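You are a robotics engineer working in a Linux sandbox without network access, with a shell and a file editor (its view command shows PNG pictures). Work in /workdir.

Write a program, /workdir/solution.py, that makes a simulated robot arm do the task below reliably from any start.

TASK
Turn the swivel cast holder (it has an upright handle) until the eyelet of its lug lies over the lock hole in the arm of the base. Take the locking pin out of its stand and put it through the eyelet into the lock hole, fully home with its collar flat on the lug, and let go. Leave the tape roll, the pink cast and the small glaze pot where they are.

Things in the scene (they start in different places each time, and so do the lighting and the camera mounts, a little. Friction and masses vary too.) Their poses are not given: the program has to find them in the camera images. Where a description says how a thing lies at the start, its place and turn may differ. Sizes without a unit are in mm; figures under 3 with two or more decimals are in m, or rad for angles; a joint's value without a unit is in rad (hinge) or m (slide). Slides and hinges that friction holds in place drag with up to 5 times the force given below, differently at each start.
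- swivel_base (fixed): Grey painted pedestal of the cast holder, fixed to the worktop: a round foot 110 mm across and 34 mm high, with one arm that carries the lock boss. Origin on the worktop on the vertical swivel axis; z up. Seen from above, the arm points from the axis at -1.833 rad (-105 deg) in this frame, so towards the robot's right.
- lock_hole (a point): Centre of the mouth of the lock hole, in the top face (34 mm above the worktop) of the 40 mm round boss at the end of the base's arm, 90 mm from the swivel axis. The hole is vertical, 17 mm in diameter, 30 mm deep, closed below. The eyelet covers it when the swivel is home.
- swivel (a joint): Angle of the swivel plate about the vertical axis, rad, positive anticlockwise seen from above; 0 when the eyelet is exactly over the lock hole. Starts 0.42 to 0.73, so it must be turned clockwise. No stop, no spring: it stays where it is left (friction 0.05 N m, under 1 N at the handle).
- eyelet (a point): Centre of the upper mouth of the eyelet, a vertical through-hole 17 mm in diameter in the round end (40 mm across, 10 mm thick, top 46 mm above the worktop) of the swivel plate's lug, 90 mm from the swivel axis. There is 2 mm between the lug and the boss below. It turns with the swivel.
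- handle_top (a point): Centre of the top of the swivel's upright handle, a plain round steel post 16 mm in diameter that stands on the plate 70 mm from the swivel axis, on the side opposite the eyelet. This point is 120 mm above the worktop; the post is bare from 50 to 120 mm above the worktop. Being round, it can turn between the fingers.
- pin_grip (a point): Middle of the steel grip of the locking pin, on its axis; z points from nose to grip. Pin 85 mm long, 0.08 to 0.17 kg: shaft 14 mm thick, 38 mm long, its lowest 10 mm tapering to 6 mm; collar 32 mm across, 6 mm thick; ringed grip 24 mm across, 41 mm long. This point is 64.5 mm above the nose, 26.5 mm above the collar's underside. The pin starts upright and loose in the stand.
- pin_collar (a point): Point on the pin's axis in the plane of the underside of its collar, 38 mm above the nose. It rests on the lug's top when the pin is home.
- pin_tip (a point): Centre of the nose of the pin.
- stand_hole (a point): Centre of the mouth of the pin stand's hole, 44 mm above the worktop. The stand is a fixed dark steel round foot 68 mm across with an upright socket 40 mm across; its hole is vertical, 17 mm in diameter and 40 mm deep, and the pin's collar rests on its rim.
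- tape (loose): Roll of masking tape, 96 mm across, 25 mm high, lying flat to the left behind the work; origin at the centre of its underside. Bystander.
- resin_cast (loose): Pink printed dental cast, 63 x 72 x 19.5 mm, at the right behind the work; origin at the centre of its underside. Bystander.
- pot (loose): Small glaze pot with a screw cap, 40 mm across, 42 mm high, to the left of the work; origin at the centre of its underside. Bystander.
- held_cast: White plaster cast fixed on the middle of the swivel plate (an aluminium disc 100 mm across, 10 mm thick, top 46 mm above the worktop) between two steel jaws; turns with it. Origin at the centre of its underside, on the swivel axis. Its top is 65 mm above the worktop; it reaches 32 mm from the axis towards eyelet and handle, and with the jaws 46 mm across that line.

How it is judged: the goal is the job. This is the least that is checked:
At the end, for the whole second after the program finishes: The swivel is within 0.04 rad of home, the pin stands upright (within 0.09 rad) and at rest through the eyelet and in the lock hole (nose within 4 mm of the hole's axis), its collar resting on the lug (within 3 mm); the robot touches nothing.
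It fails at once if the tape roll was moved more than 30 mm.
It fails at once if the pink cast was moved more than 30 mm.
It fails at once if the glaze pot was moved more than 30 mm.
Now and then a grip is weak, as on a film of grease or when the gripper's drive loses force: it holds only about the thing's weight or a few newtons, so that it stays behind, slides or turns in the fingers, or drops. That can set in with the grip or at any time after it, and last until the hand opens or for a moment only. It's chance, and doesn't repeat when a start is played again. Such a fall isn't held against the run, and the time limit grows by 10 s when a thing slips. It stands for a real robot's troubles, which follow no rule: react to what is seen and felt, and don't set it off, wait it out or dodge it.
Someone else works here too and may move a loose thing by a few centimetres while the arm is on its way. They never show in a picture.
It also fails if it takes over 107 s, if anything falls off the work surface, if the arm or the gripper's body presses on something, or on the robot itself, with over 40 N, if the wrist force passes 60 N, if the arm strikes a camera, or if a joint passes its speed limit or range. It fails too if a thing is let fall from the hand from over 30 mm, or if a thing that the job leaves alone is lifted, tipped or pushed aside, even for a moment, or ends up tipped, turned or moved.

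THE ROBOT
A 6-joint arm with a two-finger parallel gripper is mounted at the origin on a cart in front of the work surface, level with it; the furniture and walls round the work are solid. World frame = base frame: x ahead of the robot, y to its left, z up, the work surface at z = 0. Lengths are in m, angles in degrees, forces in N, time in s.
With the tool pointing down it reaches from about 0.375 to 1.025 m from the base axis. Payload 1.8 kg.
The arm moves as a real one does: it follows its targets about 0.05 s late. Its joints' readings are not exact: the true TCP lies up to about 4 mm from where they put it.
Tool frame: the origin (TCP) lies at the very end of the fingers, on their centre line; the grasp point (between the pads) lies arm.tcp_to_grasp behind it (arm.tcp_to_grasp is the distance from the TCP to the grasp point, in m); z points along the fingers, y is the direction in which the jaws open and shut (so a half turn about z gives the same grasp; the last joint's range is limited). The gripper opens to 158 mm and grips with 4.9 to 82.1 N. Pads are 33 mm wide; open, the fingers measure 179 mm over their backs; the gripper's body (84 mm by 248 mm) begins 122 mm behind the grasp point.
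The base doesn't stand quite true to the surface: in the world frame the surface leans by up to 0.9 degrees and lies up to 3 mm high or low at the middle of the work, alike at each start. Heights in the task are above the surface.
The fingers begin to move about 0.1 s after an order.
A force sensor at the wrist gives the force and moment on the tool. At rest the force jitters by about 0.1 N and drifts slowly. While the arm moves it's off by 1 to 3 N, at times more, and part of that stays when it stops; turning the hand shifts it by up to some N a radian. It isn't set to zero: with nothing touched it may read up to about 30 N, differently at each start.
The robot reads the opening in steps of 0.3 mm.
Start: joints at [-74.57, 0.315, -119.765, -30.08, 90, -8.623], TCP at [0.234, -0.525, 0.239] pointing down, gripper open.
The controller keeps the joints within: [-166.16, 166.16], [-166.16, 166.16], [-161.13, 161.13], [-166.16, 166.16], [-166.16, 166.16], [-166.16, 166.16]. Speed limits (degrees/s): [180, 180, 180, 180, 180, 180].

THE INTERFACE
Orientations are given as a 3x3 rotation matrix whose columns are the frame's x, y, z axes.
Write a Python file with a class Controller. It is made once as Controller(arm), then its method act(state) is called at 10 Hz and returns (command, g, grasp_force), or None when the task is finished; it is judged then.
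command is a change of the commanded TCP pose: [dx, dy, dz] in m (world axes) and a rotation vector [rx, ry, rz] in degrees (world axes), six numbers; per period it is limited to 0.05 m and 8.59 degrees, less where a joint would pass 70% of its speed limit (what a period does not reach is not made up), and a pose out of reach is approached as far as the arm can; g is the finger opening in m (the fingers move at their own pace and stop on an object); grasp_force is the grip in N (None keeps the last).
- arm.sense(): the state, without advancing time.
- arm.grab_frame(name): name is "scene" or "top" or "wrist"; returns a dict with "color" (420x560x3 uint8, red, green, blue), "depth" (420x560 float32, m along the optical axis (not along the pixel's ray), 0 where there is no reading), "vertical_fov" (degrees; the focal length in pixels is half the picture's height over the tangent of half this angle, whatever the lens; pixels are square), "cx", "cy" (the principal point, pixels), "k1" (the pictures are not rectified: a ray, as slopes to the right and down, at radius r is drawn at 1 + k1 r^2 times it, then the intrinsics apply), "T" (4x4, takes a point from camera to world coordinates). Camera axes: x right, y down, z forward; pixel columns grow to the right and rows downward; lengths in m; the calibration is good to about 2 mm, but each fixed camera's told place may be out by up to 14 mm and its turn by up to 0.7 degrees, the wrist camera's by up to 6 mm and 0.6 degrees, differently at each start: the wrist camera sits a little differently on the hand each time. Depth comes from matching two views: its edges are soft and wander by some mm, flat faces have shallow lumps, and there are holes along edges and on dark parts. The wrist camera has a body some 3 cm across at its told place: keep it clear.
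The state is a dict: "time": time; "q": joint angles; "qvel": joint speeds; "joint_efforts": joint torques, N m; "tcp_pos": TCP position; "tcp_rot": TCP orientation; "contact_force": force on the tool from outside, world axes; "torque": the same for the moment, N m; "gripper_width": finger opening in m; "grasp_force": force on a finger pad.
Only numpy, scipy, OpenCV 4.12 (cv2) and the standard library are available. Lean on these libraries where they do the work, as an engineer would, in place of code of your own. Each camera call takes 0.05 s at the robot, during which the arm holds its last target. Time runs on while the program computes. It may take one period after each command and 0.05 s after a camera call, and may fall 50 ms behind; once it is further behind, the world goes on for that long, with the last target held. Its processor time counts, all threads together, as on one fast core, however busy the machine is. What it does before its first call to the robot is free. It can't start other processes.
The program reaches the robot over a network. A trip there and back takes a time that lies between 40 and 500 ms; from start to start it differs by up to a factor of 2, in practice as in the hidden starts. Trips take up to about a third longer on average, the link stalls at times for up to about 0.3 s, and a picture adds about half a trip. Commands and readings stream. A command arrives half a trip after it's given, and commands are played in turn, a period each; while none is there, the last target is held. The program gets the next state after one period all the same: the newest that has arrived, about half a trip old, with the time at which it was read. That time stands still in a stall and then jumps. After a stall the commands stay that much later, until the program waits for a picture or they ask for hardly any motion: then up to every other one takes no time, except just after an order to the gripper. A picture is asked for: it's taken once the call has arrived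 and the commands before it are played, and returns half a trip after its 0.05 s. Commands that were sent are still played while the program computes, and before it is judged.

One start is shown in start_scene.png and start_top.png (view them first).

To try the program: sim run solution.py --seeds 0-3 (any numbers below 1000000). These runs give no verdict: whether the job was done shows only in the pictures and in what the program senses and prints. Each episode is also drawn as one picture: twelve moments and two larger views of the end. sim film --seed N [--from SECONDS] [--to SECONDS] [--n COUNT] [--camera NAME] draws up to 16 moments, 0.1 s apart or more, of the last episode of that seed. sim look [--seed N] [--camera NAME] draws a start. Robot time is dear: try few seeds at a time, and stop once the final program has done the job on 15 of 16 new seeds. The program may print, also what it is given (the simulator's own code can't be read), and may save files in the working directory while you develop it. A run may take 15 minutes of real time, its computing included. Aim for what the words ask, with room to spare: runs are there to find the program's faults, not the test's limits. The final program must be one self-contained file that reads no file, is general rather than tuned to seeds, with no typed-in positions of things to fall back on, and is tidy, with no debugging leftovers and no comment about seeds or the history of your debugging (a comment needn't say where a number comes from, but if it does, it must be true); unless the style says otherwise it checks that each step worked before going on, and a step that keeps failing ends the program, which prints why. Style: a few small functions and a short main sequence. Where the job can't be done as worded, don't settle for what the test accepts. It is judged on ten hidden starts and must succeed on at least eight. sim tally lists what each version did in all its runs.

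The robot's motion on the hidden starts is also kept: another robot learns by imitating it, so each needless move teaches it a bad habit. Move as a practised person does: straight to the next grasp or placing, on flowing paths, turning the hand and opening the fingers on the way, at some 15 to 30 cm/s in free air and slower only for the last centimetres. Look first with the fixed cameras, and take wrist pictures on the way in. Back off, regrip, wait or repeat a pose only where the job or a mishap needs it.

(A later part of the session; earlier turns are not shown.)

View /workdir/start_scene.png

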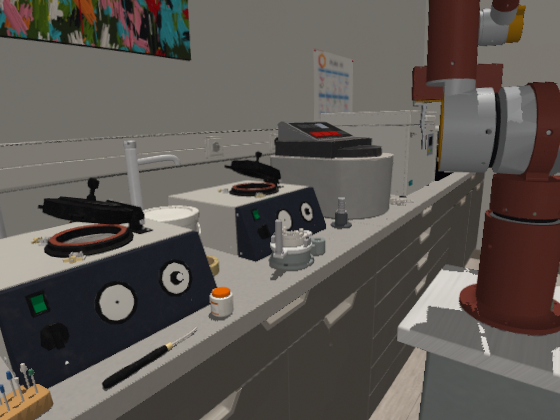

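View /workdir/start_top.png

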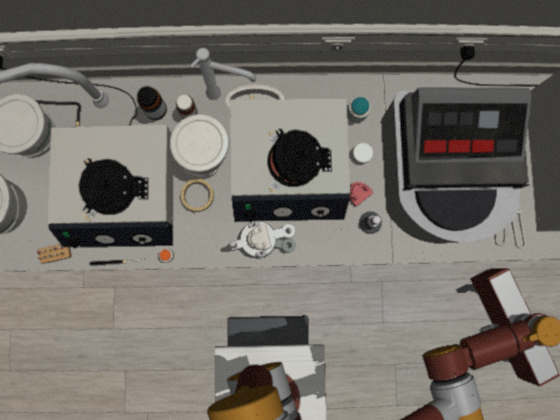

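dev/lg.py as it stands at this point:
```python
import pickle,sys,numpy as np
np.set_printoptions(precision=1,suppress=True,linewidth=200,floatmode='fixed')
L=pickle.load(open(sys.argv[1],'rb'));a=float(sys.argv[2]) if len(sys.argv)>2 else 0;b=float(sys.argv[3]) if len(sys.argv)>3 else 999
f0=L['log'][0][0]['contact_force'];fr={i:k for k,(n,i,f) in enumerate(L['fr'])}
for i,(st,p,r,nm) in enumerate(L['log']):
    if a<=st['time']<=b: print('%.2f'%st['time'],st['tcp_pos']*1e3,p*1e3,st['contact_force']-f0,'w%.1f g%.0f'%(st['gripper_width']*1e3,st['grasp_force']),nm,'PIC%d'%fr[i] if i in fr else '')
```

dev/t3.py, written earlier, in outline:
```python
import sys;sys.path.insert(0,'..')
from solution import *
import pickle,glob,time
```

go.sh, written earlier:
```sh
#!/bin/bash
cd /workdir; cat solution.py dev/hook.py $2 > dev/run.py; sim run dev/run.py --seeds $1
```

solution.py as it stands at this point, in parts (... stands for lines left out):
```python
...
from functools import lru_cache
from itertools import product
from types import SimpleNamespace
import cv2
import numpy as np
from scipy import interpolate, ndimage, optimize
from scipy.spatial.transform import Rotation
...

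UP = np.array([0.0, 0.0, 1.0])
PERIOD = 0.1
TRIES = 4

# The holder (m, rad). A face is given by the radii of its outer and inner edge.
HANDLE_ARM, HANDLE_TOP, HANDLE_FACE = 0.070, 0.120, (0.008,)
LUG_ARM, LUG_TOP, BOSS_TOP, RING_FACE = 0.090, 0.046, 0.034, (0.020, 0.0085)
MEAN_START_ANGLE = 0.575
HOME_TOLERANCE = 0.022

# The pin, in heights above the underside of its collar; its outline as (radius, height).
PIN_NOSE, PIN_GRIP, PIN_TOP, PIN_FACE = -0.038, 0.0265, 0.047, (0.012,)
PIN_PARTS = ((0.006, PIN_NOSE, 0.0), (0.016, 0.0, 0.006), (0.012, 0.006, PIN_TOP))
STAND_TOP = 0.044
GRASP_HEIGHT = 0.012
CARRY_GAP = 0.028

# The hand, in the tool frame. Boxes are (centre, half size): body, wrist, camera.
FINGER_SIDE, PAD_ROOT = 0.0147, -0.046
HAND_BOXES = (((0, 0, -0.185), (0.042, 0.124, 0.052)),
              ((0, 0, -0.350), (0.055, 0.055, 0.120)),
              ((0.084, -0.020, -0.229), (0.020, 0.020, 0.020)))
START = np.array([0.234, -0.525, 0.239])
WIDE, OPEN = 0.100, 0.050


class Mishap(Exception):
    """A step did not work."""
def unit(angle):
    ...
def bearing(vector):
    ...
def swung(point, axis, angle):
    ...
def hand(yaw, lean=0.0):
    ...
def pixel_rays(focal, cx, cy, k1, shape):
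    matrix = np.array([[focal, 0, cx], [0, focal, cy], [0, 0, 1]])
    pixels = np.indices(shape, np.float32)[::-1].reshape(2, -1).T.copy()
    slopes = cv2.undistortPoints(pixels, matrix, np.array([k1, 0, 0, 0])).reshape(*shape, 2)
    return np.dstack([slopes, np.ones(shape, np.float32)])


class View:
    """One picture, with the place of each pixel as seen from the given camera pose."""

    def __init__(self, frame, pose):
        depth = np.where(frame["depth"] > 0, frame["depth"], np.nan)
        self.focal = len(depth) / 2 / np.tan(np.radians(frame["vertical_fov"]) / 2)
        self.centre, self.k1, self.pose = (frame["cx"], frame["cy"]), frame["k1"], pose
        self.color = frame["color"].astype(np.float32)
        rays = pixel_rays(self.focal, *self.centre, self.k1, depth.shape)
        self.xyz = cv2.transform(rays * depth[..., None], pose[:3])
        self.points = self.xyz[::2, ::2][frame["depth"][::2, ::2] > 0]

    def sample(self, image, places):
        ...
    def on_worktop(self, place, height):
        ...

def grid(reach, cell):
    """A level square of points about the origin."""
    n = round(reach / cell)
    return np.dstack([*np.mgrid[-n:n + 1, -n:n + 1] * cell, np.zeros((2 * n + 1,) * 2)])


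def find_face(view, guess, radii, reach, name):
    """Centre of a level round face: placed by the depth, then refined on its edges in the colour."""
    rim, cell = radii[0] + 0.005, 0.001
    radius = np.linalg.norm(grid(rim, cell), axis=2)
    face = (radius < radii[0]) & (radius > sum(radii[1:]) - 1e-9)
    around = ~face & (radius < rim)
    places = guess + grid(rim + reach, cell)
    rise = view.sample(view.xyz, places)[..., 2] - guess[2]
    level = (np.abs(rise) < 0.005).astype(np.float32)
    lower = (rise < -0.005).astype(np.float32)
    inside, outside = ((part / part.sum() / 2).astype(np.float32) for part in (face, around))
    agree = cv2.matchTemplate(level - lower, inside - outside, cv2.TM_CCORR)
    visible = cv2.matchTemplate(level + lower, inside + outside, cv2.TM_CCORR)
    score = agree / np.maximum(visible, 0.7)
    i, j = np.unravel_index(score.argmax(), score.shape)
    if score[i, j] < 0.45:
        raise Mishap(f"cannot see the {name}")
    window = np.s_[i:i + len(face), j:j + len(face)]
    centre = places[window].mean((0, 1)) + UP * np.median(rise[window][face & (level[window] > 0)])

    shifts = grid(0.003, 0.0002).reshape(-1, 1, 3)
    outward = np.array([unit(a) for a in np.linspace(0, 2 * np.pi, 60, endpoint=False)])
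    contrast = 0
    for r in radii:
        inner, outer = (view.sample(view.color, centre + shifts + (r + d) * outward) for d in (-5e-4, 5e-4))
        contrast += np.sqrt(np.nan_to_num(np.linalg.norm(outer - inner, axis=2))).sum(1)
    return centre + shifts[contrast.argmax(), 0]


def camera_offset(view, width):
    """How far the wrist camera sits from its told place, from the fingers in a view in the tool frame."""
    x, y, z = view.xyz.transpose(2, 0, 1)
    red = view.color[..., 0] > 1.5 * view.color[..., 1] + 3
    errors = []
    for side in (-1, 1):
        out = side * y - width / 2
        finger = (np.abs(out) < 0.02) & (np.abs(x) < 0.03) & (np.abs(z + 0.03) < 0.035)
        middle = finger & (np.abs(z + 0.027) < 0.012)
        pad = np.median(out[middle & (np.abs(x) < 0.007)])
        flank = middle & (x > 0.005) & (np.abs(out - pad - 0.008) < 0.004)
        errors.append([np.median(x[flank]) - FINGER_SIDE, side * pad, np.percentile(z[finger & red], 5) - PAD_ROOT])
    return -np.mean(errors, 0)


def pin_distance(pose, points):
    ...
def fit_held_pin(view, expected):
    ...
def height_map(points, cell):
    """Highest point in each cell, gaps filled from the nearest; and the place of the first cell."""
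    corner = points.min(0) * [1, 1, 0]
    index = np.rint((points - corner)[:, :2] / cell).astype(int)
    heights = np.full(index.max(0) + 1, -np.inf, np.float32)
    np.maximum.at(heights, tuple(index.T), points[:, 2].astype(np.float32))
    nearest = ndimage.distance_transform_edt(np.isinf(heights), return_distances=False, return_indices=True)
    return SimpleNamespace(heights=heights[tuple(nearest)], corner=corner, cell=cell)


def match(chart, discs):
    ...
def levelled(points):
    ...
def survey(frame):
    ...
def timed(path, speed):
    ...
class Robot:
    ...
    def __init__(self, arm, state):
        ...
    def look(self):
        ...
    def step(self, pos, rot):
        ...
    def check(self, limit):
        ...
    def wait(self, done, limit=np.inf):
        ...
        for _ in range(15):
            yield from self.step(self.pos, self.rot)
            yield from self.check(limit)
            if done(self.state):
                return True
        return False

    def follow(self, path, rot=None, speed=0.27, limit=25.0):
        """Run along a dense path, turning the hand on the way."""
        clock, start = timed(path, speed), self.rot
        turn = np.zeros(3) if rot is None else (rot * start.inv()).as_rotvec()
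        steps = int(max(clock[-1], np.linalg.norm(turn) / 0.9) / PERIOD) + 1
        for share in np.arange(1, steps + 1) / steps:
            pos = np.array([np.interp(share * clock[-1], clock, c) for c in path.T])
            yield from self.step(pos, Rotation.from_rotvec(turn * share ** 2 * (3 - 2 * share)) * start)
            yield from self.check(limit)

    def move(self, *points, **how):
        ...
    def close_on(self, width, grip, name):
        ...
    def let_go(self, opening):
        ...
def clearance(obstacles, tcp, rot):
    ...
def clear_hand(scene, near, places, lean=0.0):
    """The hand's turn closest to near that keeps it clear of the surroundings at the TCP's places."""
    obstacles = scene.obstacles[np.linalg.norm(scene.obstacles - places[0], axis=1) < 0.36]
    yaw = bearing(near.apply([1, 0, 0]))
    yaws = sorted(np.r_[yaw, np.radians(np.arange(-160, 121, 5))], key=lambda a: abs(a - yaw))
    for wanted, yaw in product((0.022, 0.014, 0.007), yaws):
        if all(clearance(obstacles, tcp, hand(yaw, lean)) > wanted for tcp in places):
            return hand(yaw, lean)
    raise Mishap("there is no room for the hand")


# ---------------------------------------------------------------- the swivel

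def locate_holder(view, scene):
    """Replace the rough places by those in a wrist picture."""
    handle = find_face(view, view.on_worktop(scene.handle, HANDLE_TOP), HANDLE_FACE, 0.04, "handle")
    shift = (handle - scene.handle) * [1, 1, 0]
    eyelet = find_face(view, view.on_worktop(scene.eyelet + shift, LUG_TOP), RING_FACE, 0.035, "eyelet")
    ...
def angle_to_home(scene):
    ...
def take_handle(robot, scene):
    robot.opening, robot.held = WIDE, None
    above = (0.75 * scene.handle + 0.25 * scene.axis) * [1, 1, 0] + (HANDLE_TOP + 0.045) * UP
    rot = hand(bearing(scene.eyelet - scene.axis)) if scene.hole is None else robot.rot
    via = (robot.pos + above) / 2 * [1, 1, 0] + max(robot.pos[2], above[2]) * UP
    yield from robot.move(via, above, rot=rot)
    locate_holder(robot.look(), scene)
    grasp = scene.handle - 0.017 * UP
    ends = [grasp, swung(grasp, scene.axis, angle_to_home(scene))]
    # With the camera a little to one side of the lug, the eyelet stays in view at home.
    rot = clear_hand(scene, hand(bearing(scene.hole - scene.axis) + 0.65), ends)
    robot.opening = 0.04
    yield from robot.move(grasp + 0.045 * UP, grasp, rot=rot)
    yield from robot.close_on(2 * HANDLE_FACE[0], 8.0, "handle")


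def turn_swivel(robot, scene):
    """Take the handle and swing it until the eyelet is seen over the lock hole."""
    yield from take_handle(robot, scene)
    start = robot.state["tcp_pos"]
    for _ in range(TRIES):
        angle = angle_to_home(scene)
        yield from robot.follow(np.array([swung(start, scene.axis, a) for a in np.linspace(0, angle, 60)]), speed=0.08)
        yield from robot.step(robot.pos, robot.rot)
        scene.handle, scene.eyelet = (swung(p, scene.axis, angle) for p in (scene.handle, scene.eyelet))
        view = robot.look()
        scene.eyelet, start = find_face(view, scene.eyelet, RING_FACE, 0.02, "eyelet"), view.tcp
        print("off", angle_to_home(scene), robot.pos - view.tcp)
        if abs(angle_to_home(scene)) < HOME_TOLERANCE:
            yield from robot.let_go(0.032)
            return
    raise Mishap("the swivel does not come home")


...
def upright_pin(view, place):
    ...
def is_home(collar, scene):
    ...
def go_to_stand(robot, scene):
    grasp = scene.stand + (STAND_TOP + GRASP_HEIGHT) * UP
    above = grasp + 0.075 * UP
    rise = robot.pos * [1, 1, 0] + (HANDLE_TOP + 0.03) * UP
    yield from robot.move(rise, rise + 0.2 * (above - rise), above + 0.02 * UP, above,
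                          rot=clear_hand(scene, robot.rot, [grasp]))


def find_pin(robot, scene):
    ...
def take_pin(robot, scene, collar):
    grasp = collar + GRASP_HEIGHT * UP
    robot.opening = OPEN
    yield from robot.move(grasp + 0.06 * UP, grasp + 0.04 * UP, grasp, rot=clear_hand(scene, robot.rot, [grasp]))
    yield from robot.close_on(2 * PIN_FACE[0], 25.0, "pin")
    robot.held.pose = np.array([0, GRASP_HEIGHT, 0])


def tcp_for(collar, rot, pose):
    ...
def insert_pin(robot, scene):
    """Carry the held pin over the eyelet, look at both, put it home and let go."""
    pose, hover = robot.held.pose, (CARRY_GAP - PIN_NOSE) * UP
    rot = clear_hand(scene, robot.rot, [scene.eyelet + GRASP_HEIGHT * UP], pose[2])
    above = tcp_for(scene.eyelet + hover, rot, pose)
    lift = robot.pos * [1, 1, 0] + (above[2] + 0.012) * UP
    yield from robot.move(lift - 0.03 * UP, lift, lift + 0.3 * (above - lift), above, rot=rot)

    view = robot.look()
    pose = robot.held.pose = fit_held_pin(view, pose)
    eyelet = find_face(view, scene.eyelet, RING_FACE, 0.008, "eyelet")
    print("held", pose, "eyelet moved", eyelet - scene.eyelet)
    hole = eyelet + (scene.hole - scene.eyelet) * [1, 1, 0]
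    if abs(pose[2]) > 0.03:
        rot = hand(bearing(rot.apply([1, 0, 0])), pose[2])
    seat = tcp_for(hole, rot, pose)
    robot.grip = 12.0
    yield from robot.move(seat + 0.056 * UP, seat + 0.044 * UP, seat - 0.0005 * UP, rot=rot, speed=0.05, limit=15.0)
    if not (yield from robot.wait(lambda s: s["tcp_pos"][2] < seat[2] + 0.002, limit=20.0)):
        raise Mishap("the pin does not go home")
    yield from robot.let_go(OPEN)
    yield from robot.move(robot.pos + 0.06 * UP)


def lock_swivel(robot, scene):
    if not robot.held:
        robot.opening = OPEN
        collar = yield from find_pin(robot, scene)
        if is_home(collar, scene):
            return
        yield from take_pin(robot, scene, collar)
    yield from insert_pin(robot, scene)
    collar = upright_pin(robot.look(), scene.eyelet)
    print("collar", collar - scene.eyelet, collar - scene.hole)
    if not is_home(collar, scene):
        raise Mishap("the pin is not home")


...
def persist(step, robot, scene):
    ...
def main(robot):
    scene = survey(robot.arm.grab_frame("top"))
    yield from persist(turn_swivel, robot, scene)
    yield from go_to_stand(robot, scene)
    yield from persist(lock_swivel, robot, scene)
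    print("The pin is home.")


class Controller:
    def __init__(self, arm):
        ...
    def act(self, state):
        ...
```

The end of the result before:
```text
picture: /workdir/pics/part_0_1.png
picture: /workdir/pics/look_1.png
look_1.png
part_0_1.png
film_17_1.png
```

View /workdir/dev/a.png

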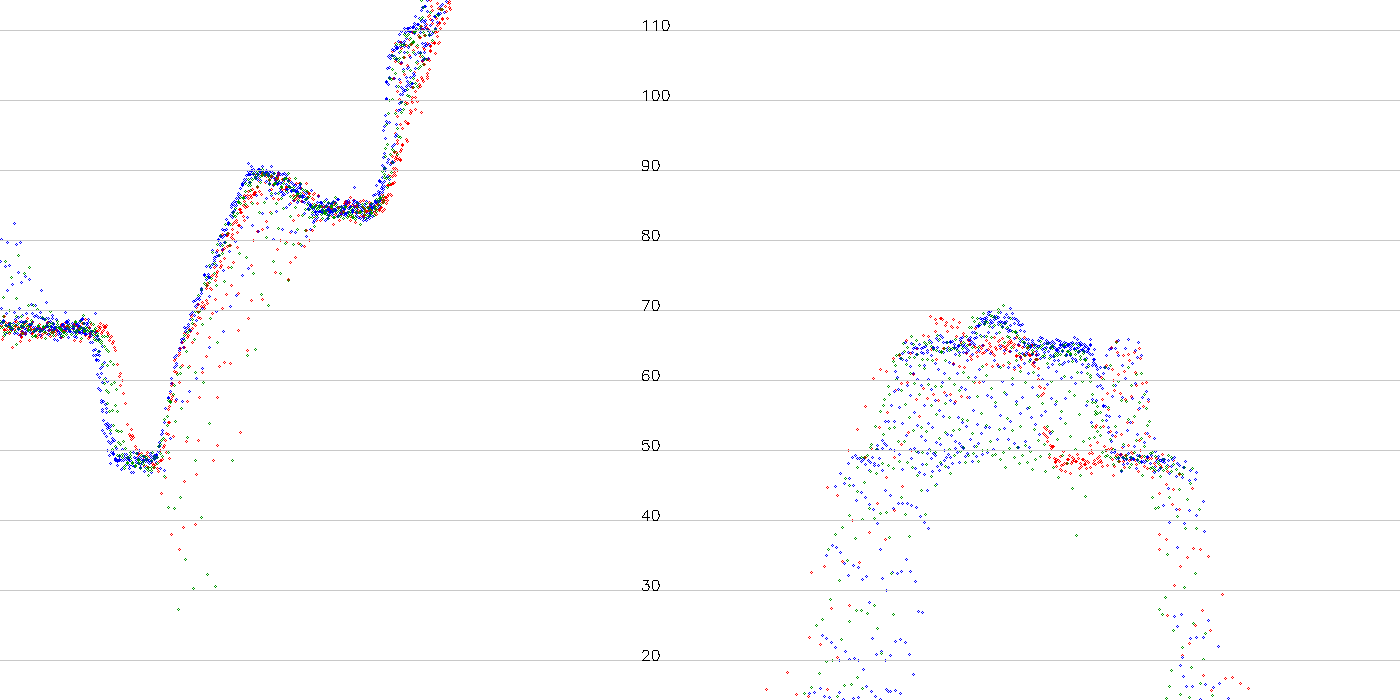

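```bash
cd /workdir; sed -e 's/HANDLE_FACE\[0\], 8.0/HANDLE_FACE[0], 30.0/' -e 's/60)\]), speed=0.08)/60)]), speed=0.03, limit=48)/' -e 's/^    yield from go_to_stand(robot, scene)/    return/' -e 's/^TRIES = 4/TRIES = 1/' solution.py > dev/run.py; cat dev/hook.py >> dev/run.py; sim run dev/run.py --seeds 1 | tee /tmp/o; cd dev; python3 lg.py $(grep -o 'logs/.*pkl' /tmp/o) 5.8 12
```

```text
seed 1: stopped at 6.85 s: the force at the wrist passed 60 N (6.85 s, 0.06 s of it while the program computed)
  peaks (forces smoothed over 0.04 s; joint_speed as a share of its limit): {'wrist_N': 60.01, 'joint_speed': 0.26}
seed 1 drawn, picture: /workdir/pics/film_18_1.png
1 run
Traceback (most recent call last):
  File "/workdir/dev/lg.py", line 3, in <module>
    L=pickle.load(open(sys.argv[1],'rb'));a=float(sys.argv[2]) if len(sys.argv)>2 else 0;b=float(sys.argv[3]) if len(sys.argv)>3 else 999
                  ~~~~^^^^^^^^^^^^^^^^^^
FileNotFoundError: [Errno 2] No such file or directory: '5.8'
```

```bash
cd /workdir; python3 - <<'E'
s=open('solution.py').read()
s=s.replace('''class View:''','''def filled(image, gaps):
    """The image with its gaps filled from the nearest pixels."""
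    return image[tuple(ndimage.distance_transform_edt(gaps, return_distances=False, return_indices=True))]


class View:''')
s=s.replace('''depth = np.where(frame["depth"] > 0, frame["depth"], np.nan)''','''depth = filled(frame["depth"], frame["depth"] == 0)''')
s=s.replace('''    nearest = ndimage.distance_transform_edt(np.isinf(heights), return_distances=False, return_indices=True)
    return SimpleNamespace(heights=heights[tuple(nearest)], corner''','''    return SimpleNamespace(heights=filled(heights, np.isinf(heights)), corner''')
a=s.index('def find_face');b=s.index('def camera_offset')
s=s[:a]+'''def face_in_depth(view, guess, radii, reach, band):
    """Score and centre of the level round face near guess; what lies above it counts neither way."""
    rim, cell = radii[0] + 0.005, 0.001
    radius = np.linalg.norm(grid(rim, cell), axis=2)
    face = (radius < radii[0]) & (radius >= sum(radii[1:]))
    inside, outside = ((part / part.sum() / 2).astype(np.float32) for part in (face, ~face & (radius < rim)))
    places = guess + grid(rim + reach, cell)
    rise = view.sample(view.xyz, places)[..., 2] - guess[2]
    level, lower = np.float32(np.abs(rise) < band), np.float32(rise < -band)
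    agree = cv2.matchTemplate(level - lower, inside - outside, cv2.TM_CCORR)
    visible = cv2.matchTemplate(level + lower, inside + outside, cv2.TM_CCORR)
    score = agree / np.maximum(visible, 0.7)
    i, j = np.unravel_index(score.argmax(), score.shape)
    window = np.s_[i:i + len(face), j:j + len(face)]
    rises = rise[window][face & (level[window] > 0)]
    if len(rises) < face.sum() / 4:
        return 0.0, guess
    return score[i, j], places[window].mean((0, 1)) + np.median(rises) * UP


def find_face(view, guess, radii, reach, name):
    """Centre of a level round face: placed by the depth, then refined on its edges in the colour."""
    _, centre = face_in_depth(view, guess, radii, reach, 0.006)
    score, centre = face_in_depth(view, centre, radii, 0.004, 0.003)
    if score < 0.5:
        raise Mishap(f"cannot see the {name}")
    shifts = grid(0.0024, 0.0002).reshape(-1, 1, 3)
    outward = np.array([unit(a) for a in np.linspace(0, 2 * np.pi, 60, endpoint=False)])
    contrast = 0
    for r in radii:
        inner, outer = (view.sample(view.color, centre + shifts + (r + d) * outward) for d in (-5e-4, 5e-4))
        contrast += np.sqrt(np.nan_to_num(np.linalg.norm(outer - inner, axis=2))).sum(1)
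    return centre + shifts[contrast.argmax(), 0]


'''+s[b:]
open('solution.py','w').write(s)
E
cd dev; cat > t6.py <<'E'
from t3 import *
import solution as S
tiles=[];ff=S.find_face
def spy(v,g,radii,reach,name):
    _,c=face_in_depth(v,g,radii,reach,.006);sc,c=face_in_depth(v,c,radii,.004,.003)
    try: r=ff(v,g,radii,reach,name)
    except Mishap: print('  FAIL',name,sc);raise
    im=np.nan_to_num(v.sample(v.color,r+grid(.024,.00025))).astype(np.uint8)[...,::-1].copy()
    for q in radii:
        for a in np.arange(0,6.28,.3): cv2.circle(im,(int(round(96+q*4e3*np.cos(a))),int(round(96+q*4e3*np.sin(a)))),1,(0,0,255),-1)
    cv2.putText(im,'%.2f %.1f %.1f'%(sc,*(r-c)[:2]*1e3),(2,14),0,.5,(0,255,255));tiles.append(im);return r
S.find_face=spy
rows=[]
for p in sys.argv[1:]:
    L=pickle.load(open(p,'rb'));k0=[n for n,_,_ in L['fr']].index('top');s=survey(L['fr'][k0][2]);tiles.clear()
    locate_holder(view(L,2),s);print(p,s.axis[:2]*1e3,np.linalg.norm((s.handle-s.eyelet)[:2])*1e3,np.linalg.norm((s.hole-s.axis)[:2])*1e3,angle_to_home(s))
    for k in range(3,len(L['fr'])):
        v=view(L,k)
        for f in (lambda:spy(v,v.on_worktop(s.hole,.046),RING_FACE,.01,'') if np.linalg.norm(v.tcp-s.stand)>.16 and k<len(L['fr'])-1 else 0,lambda:upright_pin(v,s.stand) if np.linalg.norm((v.tcp-s.stand)[:2])<.06 else 0,lambda:upright_pin(v,s.hole) if k==len(L['fr'])-1 else 0):
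            try:
                r=f()
                if np.ndim(r):print('   ',k,(r-s.hole)*1e3)
            except Mishap: pass
    t=tiles[:9];rows.append(np.hstack(t+[t[0]*0]*(9-len(t))))
cv2.imwrite('a.png',np.vstack(rows))
E
python3 t6.py logs/*.pkl
```

View /workdir/dev/a.png

```text
logs/16464_bcee.pkl [459.   64.8] 158.7902878909714 89.58085084232056 -0.44256437532276793
  FAIL  0.104477234
  FAIL  0.11105576
  FAIL  0.11701156
  FAIL  0.11399694
  FAIL  0.0
  FAIL  0.11431309
logs/16464_fb48.pkl [470.2 -16.1] 155.2387704739321 88.1636077488331 -0.694109368356993
  FAIL  0.0
  FAIL  0.0
logs/216081305.pkl [461.4  91.1] 159.20469864207539 89.28929690428477 -0.654892686629851
    3 [ 2.8 -0.8 12.5]
    4 [-0.2  0.2 12.5]
    5 [   7.  -232.7    7.2]
    6 [-0.6  1.  11.9]
    7 [ 1.2  0.4 12.1]
logs/216081306.pkl [472.9 -13.5] 158.43926135189275 89.37053091444972 -0.7302781493006192
    3 [ 4.4 -1.4 12.6]
    4 [-1.4  0.2 12.6]
    5 [-2.   0.4 12.7]
logs/216353878.pkl [458.8  89.9] 158.48072119073757 88.45957854763259 -0.5198143668542157
    3 [-0.2 -0.6 12.5]
    4 [  10.7 -165.7    7.5]
    5 [   9.5 -167.1    7.5]
    6 [-0.  -0.8 11.7]
    7 [-0.4 -0.6 11.7]
    8 [ 1.  -2.4 11.7]
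logs/216365920.pkl [473.  -13.5] 158.3531188469635 89.28221776221865 -0.7281957555250202
    3 [ 1.4 -0.8 12.6]
    4 [  51.  -198.7    8.8]
    5 [ 0.4 -3.4 13.1]
    6 [ 0.  -2.6 13.1]
logs/216375369.pkl [461.3  91.1] 159.13832593232004 89.19836598126906 -0.6527954054008469
    3 [ 0.6  0.  12.4]
    4 [   7.8 -231.8    7.2]
    5 [-1.   1.  11.9]
    6 [ 1.   0.4 12.1]
```

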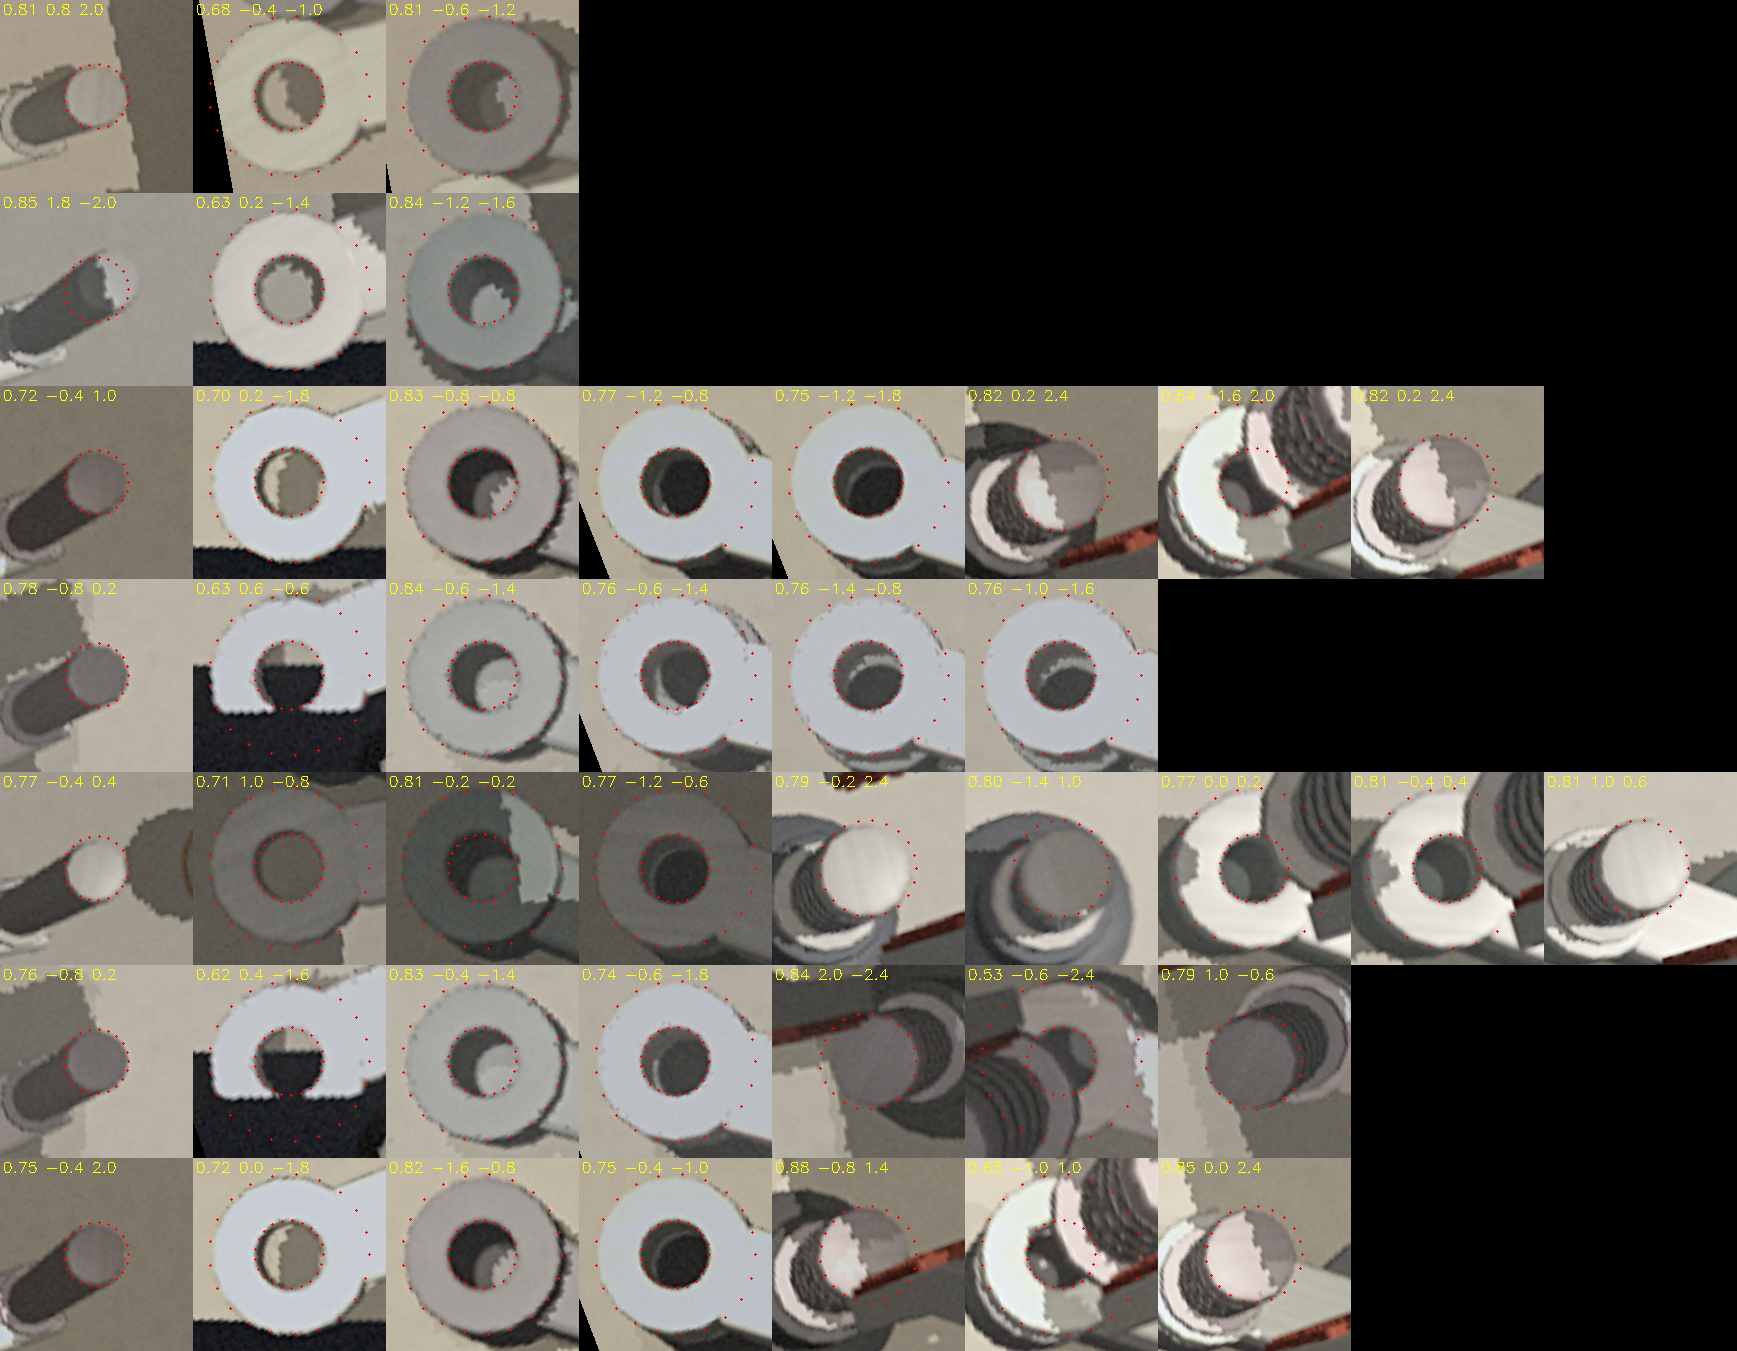

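```bash
cd /workdir; python3 - <<'E'
s=open('solution.py').read()
a=s.index('    shifts = grid(0.0024');b=s.index('def camera_offset')
s=s[:a]+'''    shifts = grid(0.003, 0.0002).reshape(-1, 1, 3)
    outward = np.array([unit(a) for a in np.linspace(0, 2 * np.pi, 48, endpoint=False)])
    score = -(np.linalg.norm(shifts[:, 0], axis=1) / 0.015) ** 2
    for r in radii:
        rim = centre + shifts + r * outward
        across, along = (np.linalg.norm(view.sample(view.color, rim + d) - view.sample(view.color, rim - d), axis=2)
                         for d in (0.0005 * outward, 0.0005 * np.cross(UP, outward)))
        score += np.nan_to_num((across - along) / (across + 2 * along + 15)).mean(1)
    return centre + shifts[score.argmax(), 0]


'''+s[b:]
s=s.replace('PIN_FACE = -0.038, 0.0265, 0.047, (0.012,)','PIN_FACE = -0.038, 0.0265, 0.047, (0.011,)').replace('2 * PIN_FACE[0]','0.024')
open('solution.py','w').write(s)
E
cd dev; python3 t6.py logs/*.pkl | grep -v FAIL; cat > k.py <<'E'
import pickle,glob,numpy as np
from scipy.optimize import least_squares
from scipy.spatial.transform import Rotation as R
S=[s for p in glob.glob('logs/*.pkl') for s,*_ in pickle.load(open(p,'rb'))['log']]
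q=np.radians([s['q'] for s in S]);P=np.array([s['tcp_pos'] for s in S]);Z=np.array([s['tcp_rot'][:,2] for s in S])
def f(x):
    L1,L2,d5,d6,h,d=x;a=q[:,1]-q[:,2];b=a+q[:,3]
    r=L1*np.sin(q[:,1])+L2*np.sin(a)+d5*np.sin(b);z=h+L1*np.cos(q[:,1])+L2*np.cos(a)+d5*np.cos(b)
    return (np.c_[r*np.cos(q[:,0])-d*np.sin(q[:,0]),r*np.sin(q[:,0])+d*np.cos(q[:,0]),z]+d6*Z-P).ravel()
r=least_squares(f,[.5,.5,.1,.3,.2,.1]);print(r.x.round(4),abs(r.fun).max(),np.degrees(q.min(0)),np.degrees(q.max(0)))
E
python3 k.py
```

View /workdir/dev/a.png

```text
logs/16464_bcee.pkl [459.1  64.7] 159.03463996268562 89.60557850885722 -0.4475751888903816
logs/16464_fb48.pkl [469.1 -14.3] 158.4809663723752 88.69210280759621 -0.6894841252300585
logs/216081305.pkl [461.4  91.1] 159.20469864207539 89.41759103756067 -0.6520716113985952
    3 [ 3.2 -0.4 12.5]
    4 [-0.4  0.8 12.5]
    5 [   7.8 -232.5    7.2]
    6 [-1.   0.4 12. ]
    7 [ 0.8 -0.4 12.2]
logs/216081306.pkl [472.8 -13.3] 158.00073209477193 88.7505992285848 -0.7226584475362063
    3 [ 4.2 -2.4 12.6]
    4 [-1.8 -0.  12.7]
    5 [-2.4 -0.  12.7]
logs/216353878.pkl [458.6  90.1] 157.13600922489445 88.7337009640857 -0.5124855985714873
    3 [ 0.2 -0.4 12.5]
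    4 [  11.8 -166.4    7.5]
    5 [  11.  -164.8    7.5]
    6 [ 0.  -0.6 11.7]
    7 [-0.4 -0.4 11.7]
    8 [-0.4 -1.  11.7]
logs/216365920.pkl [472.7 -13.4] 157.905985649452 88.23632315552801 -0.721827670118385
    3 [ 1.2 -1.4 12.6]
    4 [  50.7 -198.1    8.8]
    5 [ 0.  -3.2 13.1]
    6 [-0.2 -4.6 13. ]
logs/216375369.pkl [461.4  91. ] 158.88340745225034 88.99881854417 -0.6507849599358622
    3 [ 0.2 -0.  12.4]
    4 [   6.9 -233.9    7.2]
    5 [-1.2  0.6 11.9]
    6 [ 1.  -0.4 12.1]
[0.4517 0.423  0.2    0.3053 0.3041 0.0862] 2.589631287186478e-11 [ -74.56736707  -27.74479781 -150.05688733  -67.1377417    89.64658241
 -144.35683465] [   9.0926996    21.22666448 -119.74786447  -26.18997374   90.44736685
   86.86485881]
```

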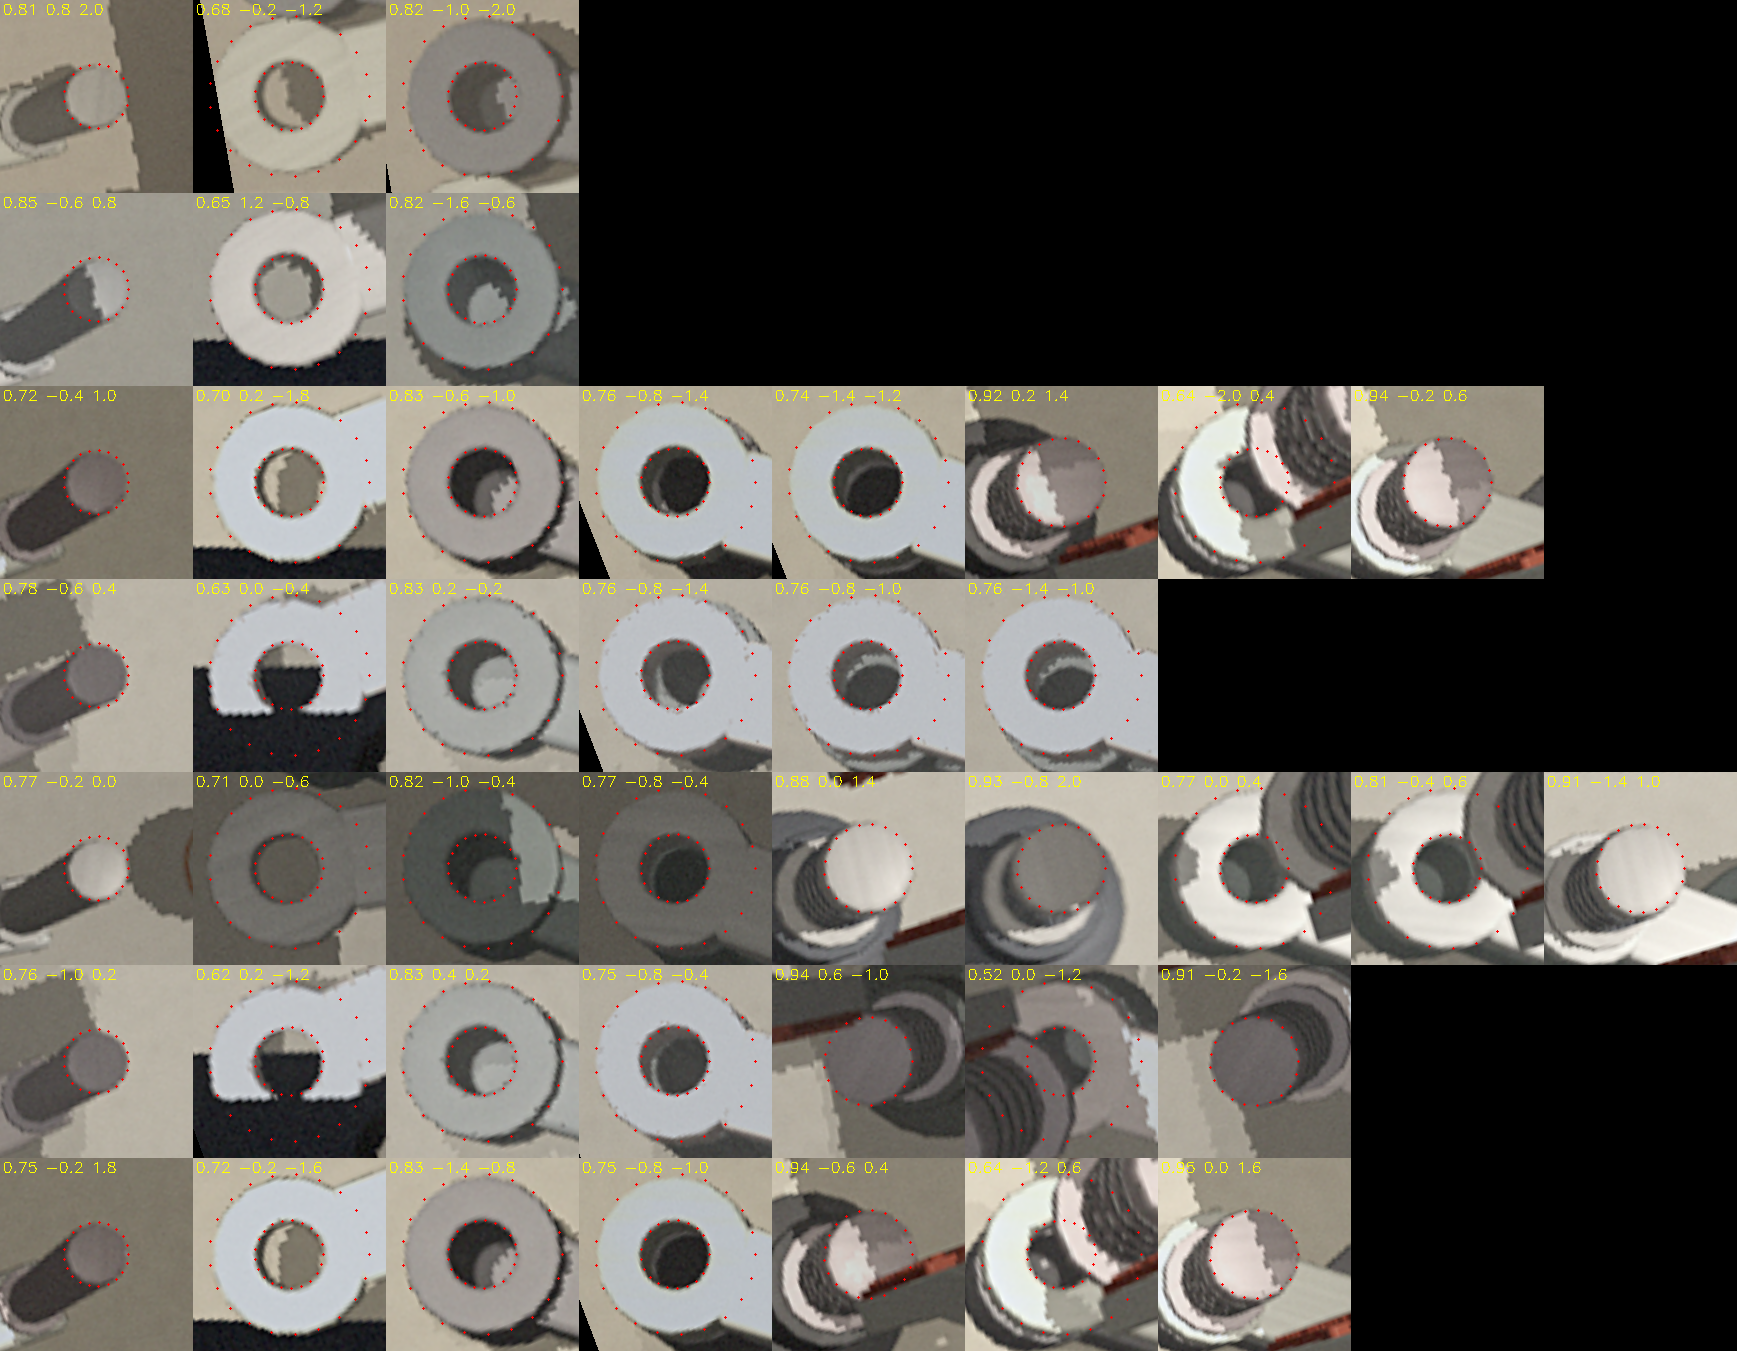

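```bash
cd /workdir; python3 - <<'E'
s=open('solution.py').read()
def rep(a,b):
    global s
    assert a in s,a
    s=s.replace(a,b)
rep('if score < 0.5:','if score < 0.4:')
rep('(0.020, 0.0085)','(0.0197, 0.0085)')
rep('for d in (0.0005 * outward, 0.0005 * np.cross','for d in (0.0007 * outward, 0.0007 * np.cross')
rep('(0.020, 0.020, 0.020)','(0.017, 0.017, 0.017)')
a=s.index('    yaw = bearing(near.apply([1, 0, 0]))\n    yaws');b=s.index('# ---------------------------------------------------------------- the swivel')
s=s[:a]+'''    yaw = bearing(near.apply([1, 0, 0]))
    best, least = None, np.inf
    for option in sorted([yaw, *np.radians(np.arange(-160, 121, 5))], key=lambda a: abs(a - yaw)):
        if abs(option - yaw) > least:
            break
        room = min(clearance(obstacles, tcp, hand(option, lean)) for tcp in places)
        cost = abs(option - yaw) + 80 * max(0.022 - room, 0)
        if room > 0.006 and cost < least:
            best, least = hand(option, lean), cost
    if best is None:
        raise Mishap("there is no room for the hand")
    return best


'''+s[b:]
rep('''limit=25.0):
        """Run along a dense path, turning the hand on the way."""''','''limit=25.0, opening=None):
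        """Run along a dense path, turning the hand and setting the fingers on the way."""''')
rep('''            pos = np.array([np.interp''','''            if opening and share > 0.4:
                self.opening = opening
            pos = np.array([np.interp''')
rep('''    start = robot.state["tcp_pos"]
''','''    start = swung(robot.pos, scene.axis, -0.012)
''')
rep('''                          rot=clear_hand(scene, robot.rot, [grasp]))''','''                          rot=clear_hand(scene, robot.rot, [grasp]), opening=0.06)''')
rep('''        robot.opening = OPEN
        collar''','''        robot.opening = 0.06
        collar''')
rep('''    hole = eyelet + (scene.hole - scene.eyelet) * [1, 1, 0]
''','''    hole = swung(eyelet, scene.axis, angle_to_home(scene) / 2)
    scene.hole, scene.eyelet = scene.hole + eyelet - scene.eyelet, eyelet
''')
rep('''seat - 0.0005 * UP, rot=rot, speed=0.05, limit=15.0)
    if not (yield from robot.wait(lambda s: s["tcp_pos"][2] < seat[2] + 0.002, limit=20.0)):''','''seat + 0.002 * UP, rot=rot, speed=0.05, limit=15.0)
    yield from robot.move(seat, speed=0.008)
    if not (yield from robot.wait(lambda s: s["tcp_pos"][2] < seat[2] + 0.003, limit=25.0)):''')
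open('solution.py','w').write(s)
E
cat > dev/sm.py <<'E'
import pickle,sys,re,numpy as np
for blk in re.split(r'(?m)^(?=seed \d+: )',open('/tmp/o').read())[1:]:
    m=re.search(r'/workdir/dev/logs/.*pkl',blk)
    if not m: continue
    L=pickle.load(open(m.group(0),'rb'));f0=L['log'][0][0]['contact_force'];o={};weak=[]
    for i,(st,p,r,nm) in enumerate(L['log']):
        o[nm]=max(o.get(nm,0),np.linalg.norm(st['contact_force']-f0))
        if i>12 and all(x[2] is not None and x[2][1]==0 for x in L['log'][i-12:i+1]) and st['grasp_force']<.5*r[2]: weak.append(round(st['time'],1))
    yaw=np.degrees([np.arctan2(s['tcp_rot'][1,0],s['tcp_rot'][0,0]) for s,*_ in L['log']])
    print(blk[:8],{k:int(v) for k,v in o.items() if v>6},'yaw',int(yaw.min()),int(yaw.max()),'weak',weak)
E
dev/go.sh 10-21 | tee /tmp/o | grep -v drawn; python3 dev/sm.py
```

```text
seed 10: ran (25.8 s, 0.19 s of it while the program computed)
  peaks (forces smoothed over 0.04 s; joint_speed as a share of its limit): {'wrist_N': 18.37, 'joint_speed': 0.23}
  printed:
    off 0.041486299836187346 [ 0.0007 -0.0018  0.0012]
    off 0.042651328396143384 [-0.0032  0.0007 -0.0001]
    off 0.04306721537586711 [-0.003   0.0006  0.    ]
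    off 0.04142121654013042 [-0.003   0.0006 -0.    ]
    9.3 s, turn_swivel: the swivel does not come home
    off 0.026488764007278398 [-0.002   0.0005  0.0003]
    off 0.014409441617682095 [-0.0008  0.0001 -0.    ]
    held [-0.0025  0.0108  0.015 ] eyelet moved [-0.0004  0.0004  0.0002]
    collar [ 0.0002 -0.0002  0.0003] [-0.0011 -0.0002  0.0126]
    The pin is home.
    /workdir/dev/logs/16778_b124.pkl
seed 11: ran (22.07 s, 0.27 s of it while the program computed)
  peaks (forces smoothed over 0.04 s; joint_speed as a share of its limit): {'wrist_N': 10.03, 'joint_speed': 0.26}
  printed:
    off -0.014471086143581502 [ 0.0006 -0.0027  0.0008]
    held [-0.0017  0.0109  0.0029] eyelet moved [-0.0016  0.0012 -0.0009]
    collar [ 0.001  -0.0014  0.0002] [ 0.0019 -0.0029  0.0134]
    The pin is home.
    /workdir/dev/logs/16778_cedb.pkl
seed 12: ran (26.27 s, 0.33 s of it while the program computed)
  peaks (forces smoothed over 0.04 s; joint_speed as a share of its limit): {'wrist_N': 10.37, 'joint_speed': 0.24}
  printed:
    off 0.04026773457535615 [ 0.0005 -0.003   0.0006]
    off 0.04648502647141051 [-0.0032  0.0011 -0.0001]
    off 0.046729750840047934 [-0.0033  0.001   0.    ]
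    off 0.05235062252262335 [-0.0033  0.0011  0.    ]
    9.2 s, turn_swivel: the swivel does not come home
    off 0.04176442119180468 [-0.0026  0.0009  0.0002]
    off 0.04035105930963656 [-0.0027  0.001  -0.    ]
    off 0.041143896510838385 [-0.0026  0.0009 -0.    ]
    off 0.042493827234323156 [-0.0026  0.0009  0.    ]
    14.6 s, turn_swivel: the swivel does not come home
    off 0.05568238207038956 [-0.0016  0.0014  0.0003]
    off 0.030519849407596666 [-0.0019  0.0005  0.0001]
    off 0.03541078139190601 [-0.002   0.0007 -0.    ]
    off 0.02909280254108282 [-0.0021  0.0007  0.    ]
    19.7 s, turn_swivel: the swivel does not come home
    off 0.025503197644637154 [-0.0012  0.0006  0.0001]
    off 0.023354888933119433 [-0.0015  0.0005  0.    ]
    off 0.023328429655942617 [-0.0014  0.0005  0.    ]
    off 0.024625629743225907 [-0.0015  0.0005  0.    ]
    24.5 s, turn_swivel: the swivel does not come home
    Giving up: turn_swivel failed 4 times
    /workdir/dev/logs/16778_5f6b.pkl
seed 13: ran (19.69 s, 0.2 s of it while the program computed)
  peaks (forces smoothed over 0.04 s; joint_speed as a share of its limit): {'wrist_N': 12.02, 'joint_speed': 0.23}
  printed:
    off 0.0032764356070904554 [ 0.0014 -0.0021  0.0014]
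    held [-0.0005  0.0154 -0.0213] eyelet moved [-0.0004 -0.0004 -0.0012]
    collar [ 0.0022 -0.0026 -0.0001] [ 0.002  -0.0021  0.0122]
    The pin is home.
    /workdir/dev/logs/16778_2910.pkl
seed 14: ran (19.26 s, 0.17 s of it while the program computed)
  peaks (forces smoothed over 0.04 s; joint_speed as a share of its limit): {'wrist_N': 10.52, 'joint_speed': 0.22}
  printed:
    off 0.013218303981926915 [ 0.001  -0.001   0.0017]
    held [-0.0019  0.011   0.0124] eyelet moved [-0.0002  0.0004  0.0001]
    collar [ 0.0012 -0.0012  0.0001] [ 0.     -0.0009  0.0124]
    The pin is home.
    /workdir/dev/logs/16805_3d3a.pkl
seed 15: ran (22.3 s, 0.24 s of it while the program computed)
  peaks (forces smoothed over 0.04 s; joint_speed as a share of its limit): {'wrist_N': 14.56, 'joint_speed': 0.25}
  printed:
    off 0.016106896513577773 [ 0.0006 -0.0028  0.001 ]
    held [-0.002   0.0109  0.0254] eyelet moved [-0.0006  0.0004  0.0011]
    collar [ 0.0026 -0.002   0.0003] [ 0.0011 -0.002   0.0126]
    The pin is home.
    /workdir/dev/logs/16809_4fce.pkl
seed 16: ran (21.07 s, 0.07 s of it while the program computed)
  peaks (forces smoothed over 0.04 s; joint_speed as a share of its limit): {'wrist_N': 17.2, 'joint_speed': 0.24}
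  printed:
    off 0.009944656496356341 [ 0.0008 -0.0033  0.0012]
    held [-0.0025  0.0109  0.0137] eyelet moved [-0.0002  0.0002 -0.0003]
    collar [ 0.0018 -0.0016  0.0003] [ 0.0011 -0.0009  0.0131]
    The pin is home.
    /workdir/dev/logs/16810_38d8.pkl
seed 17: ran (26.23 s, 0.33 s of it while the program computed)
  peaks (forces smoothed over 0.04 s; joint_speed as a share of its limit): {'wrist_N': 27.08, 'joint_speed': 0.25}
  printed:
    off 0.016245129746884857 [ 0.0006 -0.0027  0.0013]
    held [-0.0016  0.0112  0.009 ] eyelet moved [ 0.0008  0.0004 -0.001 ]
    18.7 s, lock_swivel: the hand met something
    18.9 s, lock_swivel: the hand met something
    19.1 s, lock_swivel: the hand met something
    held [-0.0031  0.0124  0.0243] eyelet moved [ 0.0006 -0.0004 -0.    ]
    collar [ 0.0008 -0.0006  0.0003] [-0.0004  0.0004  0.0134]
    The pin is home.
    /workdir/dev/logs/16816_adc5.pkl
seed 18: ran (26.47 s, 0.23 s of it while the program computed)
  peaks (forces smoothed over 0.04 s; joint_speed as a share of its limit): {'wrist_N': 25.56, 'joint_speed': 0.23}
  printed:
    off 0.017088119287877124 [ 0.001  -0.0029  0.0015]
    13.1 s, lock_swivel: the pin slipped from the fingers
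    held [-0.0024  0.0107  0.0169] eyelet moved [ 0.      0.0004 -0.0003]
    19.5 s, lock_swivel: the hand met something
    19.9 s, lock_swivel: the hand met something
    held [-0.006   0.0117  0.0337] eyelet moved [ 0.0016 -0.0004 -0.0001]
    collar [ 0.001  -0.0008  0.0001] [-0.0005 -0.0005  0.0127]
    The pin is home.
    /workdir/dev/logs/16825_e611.pkl
seed 19: ran (9.69 s, 0.1 s of it while the program computed)
  peaks (forces smoothed over 0.04 s; joint_speed as a share of its limit): {'wrist_N': 14.11, 'joint_speed': 0.25}
  printed:
    off -0.0027247261343981144 [ 0.0015 -0.0014  0.0018]
    Giving up: there is no room for the hand
    /workdir/dev/logs/16837_03c8.pkl
seed 20: ran (22.33 s, 0.27 s of it while the program computed)
  peaks (forces smoothed over 0.04 s; joint_speed as a share of its limit): {'wrist_N': 20.79, 'joint_speed': 0.22}
  printed:
    off -0.012467330748434868 [ 0.0012 -0.0013  0.0016]
    held [-0.0028  0.0108  0.0195] eyelet moved [-0.0004  0.0002  0.0009]
    collar [-0.0016 -0.0006  0.0002] [-0.0006 -0.0013  0.0126]
    The pin is home.
    /workdir/dev/logs/16837_f54b.pkl
seed 21: ran (10.72 s, 0.06 s of it while the program computed)
  peaks (forces smoothed over 0.04 s; joint_speed as a share of its limit): {'wrist_N': 12.23, 'joint_speed': 0.24}
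  printed:
    off -0.017068537081559754 [ 0.0015 -0.0031  0.0013]
    Giving up: there is no room for the hand
    /workdir/dev/logs/16845_28fc.pkl
12 run
seed 10: {'take_handle': 9, 'turn_swivel': 10, 'let_go': 18, 'insert_pin': 6} yaw -70 -63 weak []
seed 11: {'take_handle': 8, 'turn_swivel': 9, 'let_go': 10, 'insert_pin': 7} yaw -84 -54 weak []
seed 12: {'take_handle': 10, 'turn_swivel': 9} yaw -74 -65 weak []
seed 13: {'turn_swivel': 12, 'let_go': 6} yaw -72 -65 weak []
seed 14: {'turn_swivel': 8, 'let_go': 10, 'insert_pin': 6} yaw -65 -44 weak []
seed 15: {'take_handle': 11, 'turn_swivel': 9, 'let_go': 15} yaw -67 -49 weak []
seed 16: {'turn_swivel': 11, 'let_go': 17, 'insert_pin': 7} yaw -76 -65 weak []
seed 17: {'turn_swivel': 9, 'let_go': 21, 'insert_pin': 28} yaw -80 -65 weak []
seed 18: {'take_handle': 9, 'turn_swivel': 10, 'let_go': 13, 'insert_pin': 25} yaw -70 -65 weak [12.8, 12.9, 12.9]
seed 19: {'turn_swivel': 14, 'let_go': 10} yaw -86 -65 weak []
seed 20: {'take_handle': 10, 'turn_swivel': 10, 'let_go': 21, 'insert_pin': 6} yaw -70 -65 weak []
seed 21: {'take_handle': 6, 'turn_swivel': 12, 'let_go': 7} yaw -78 -65 weak []
```

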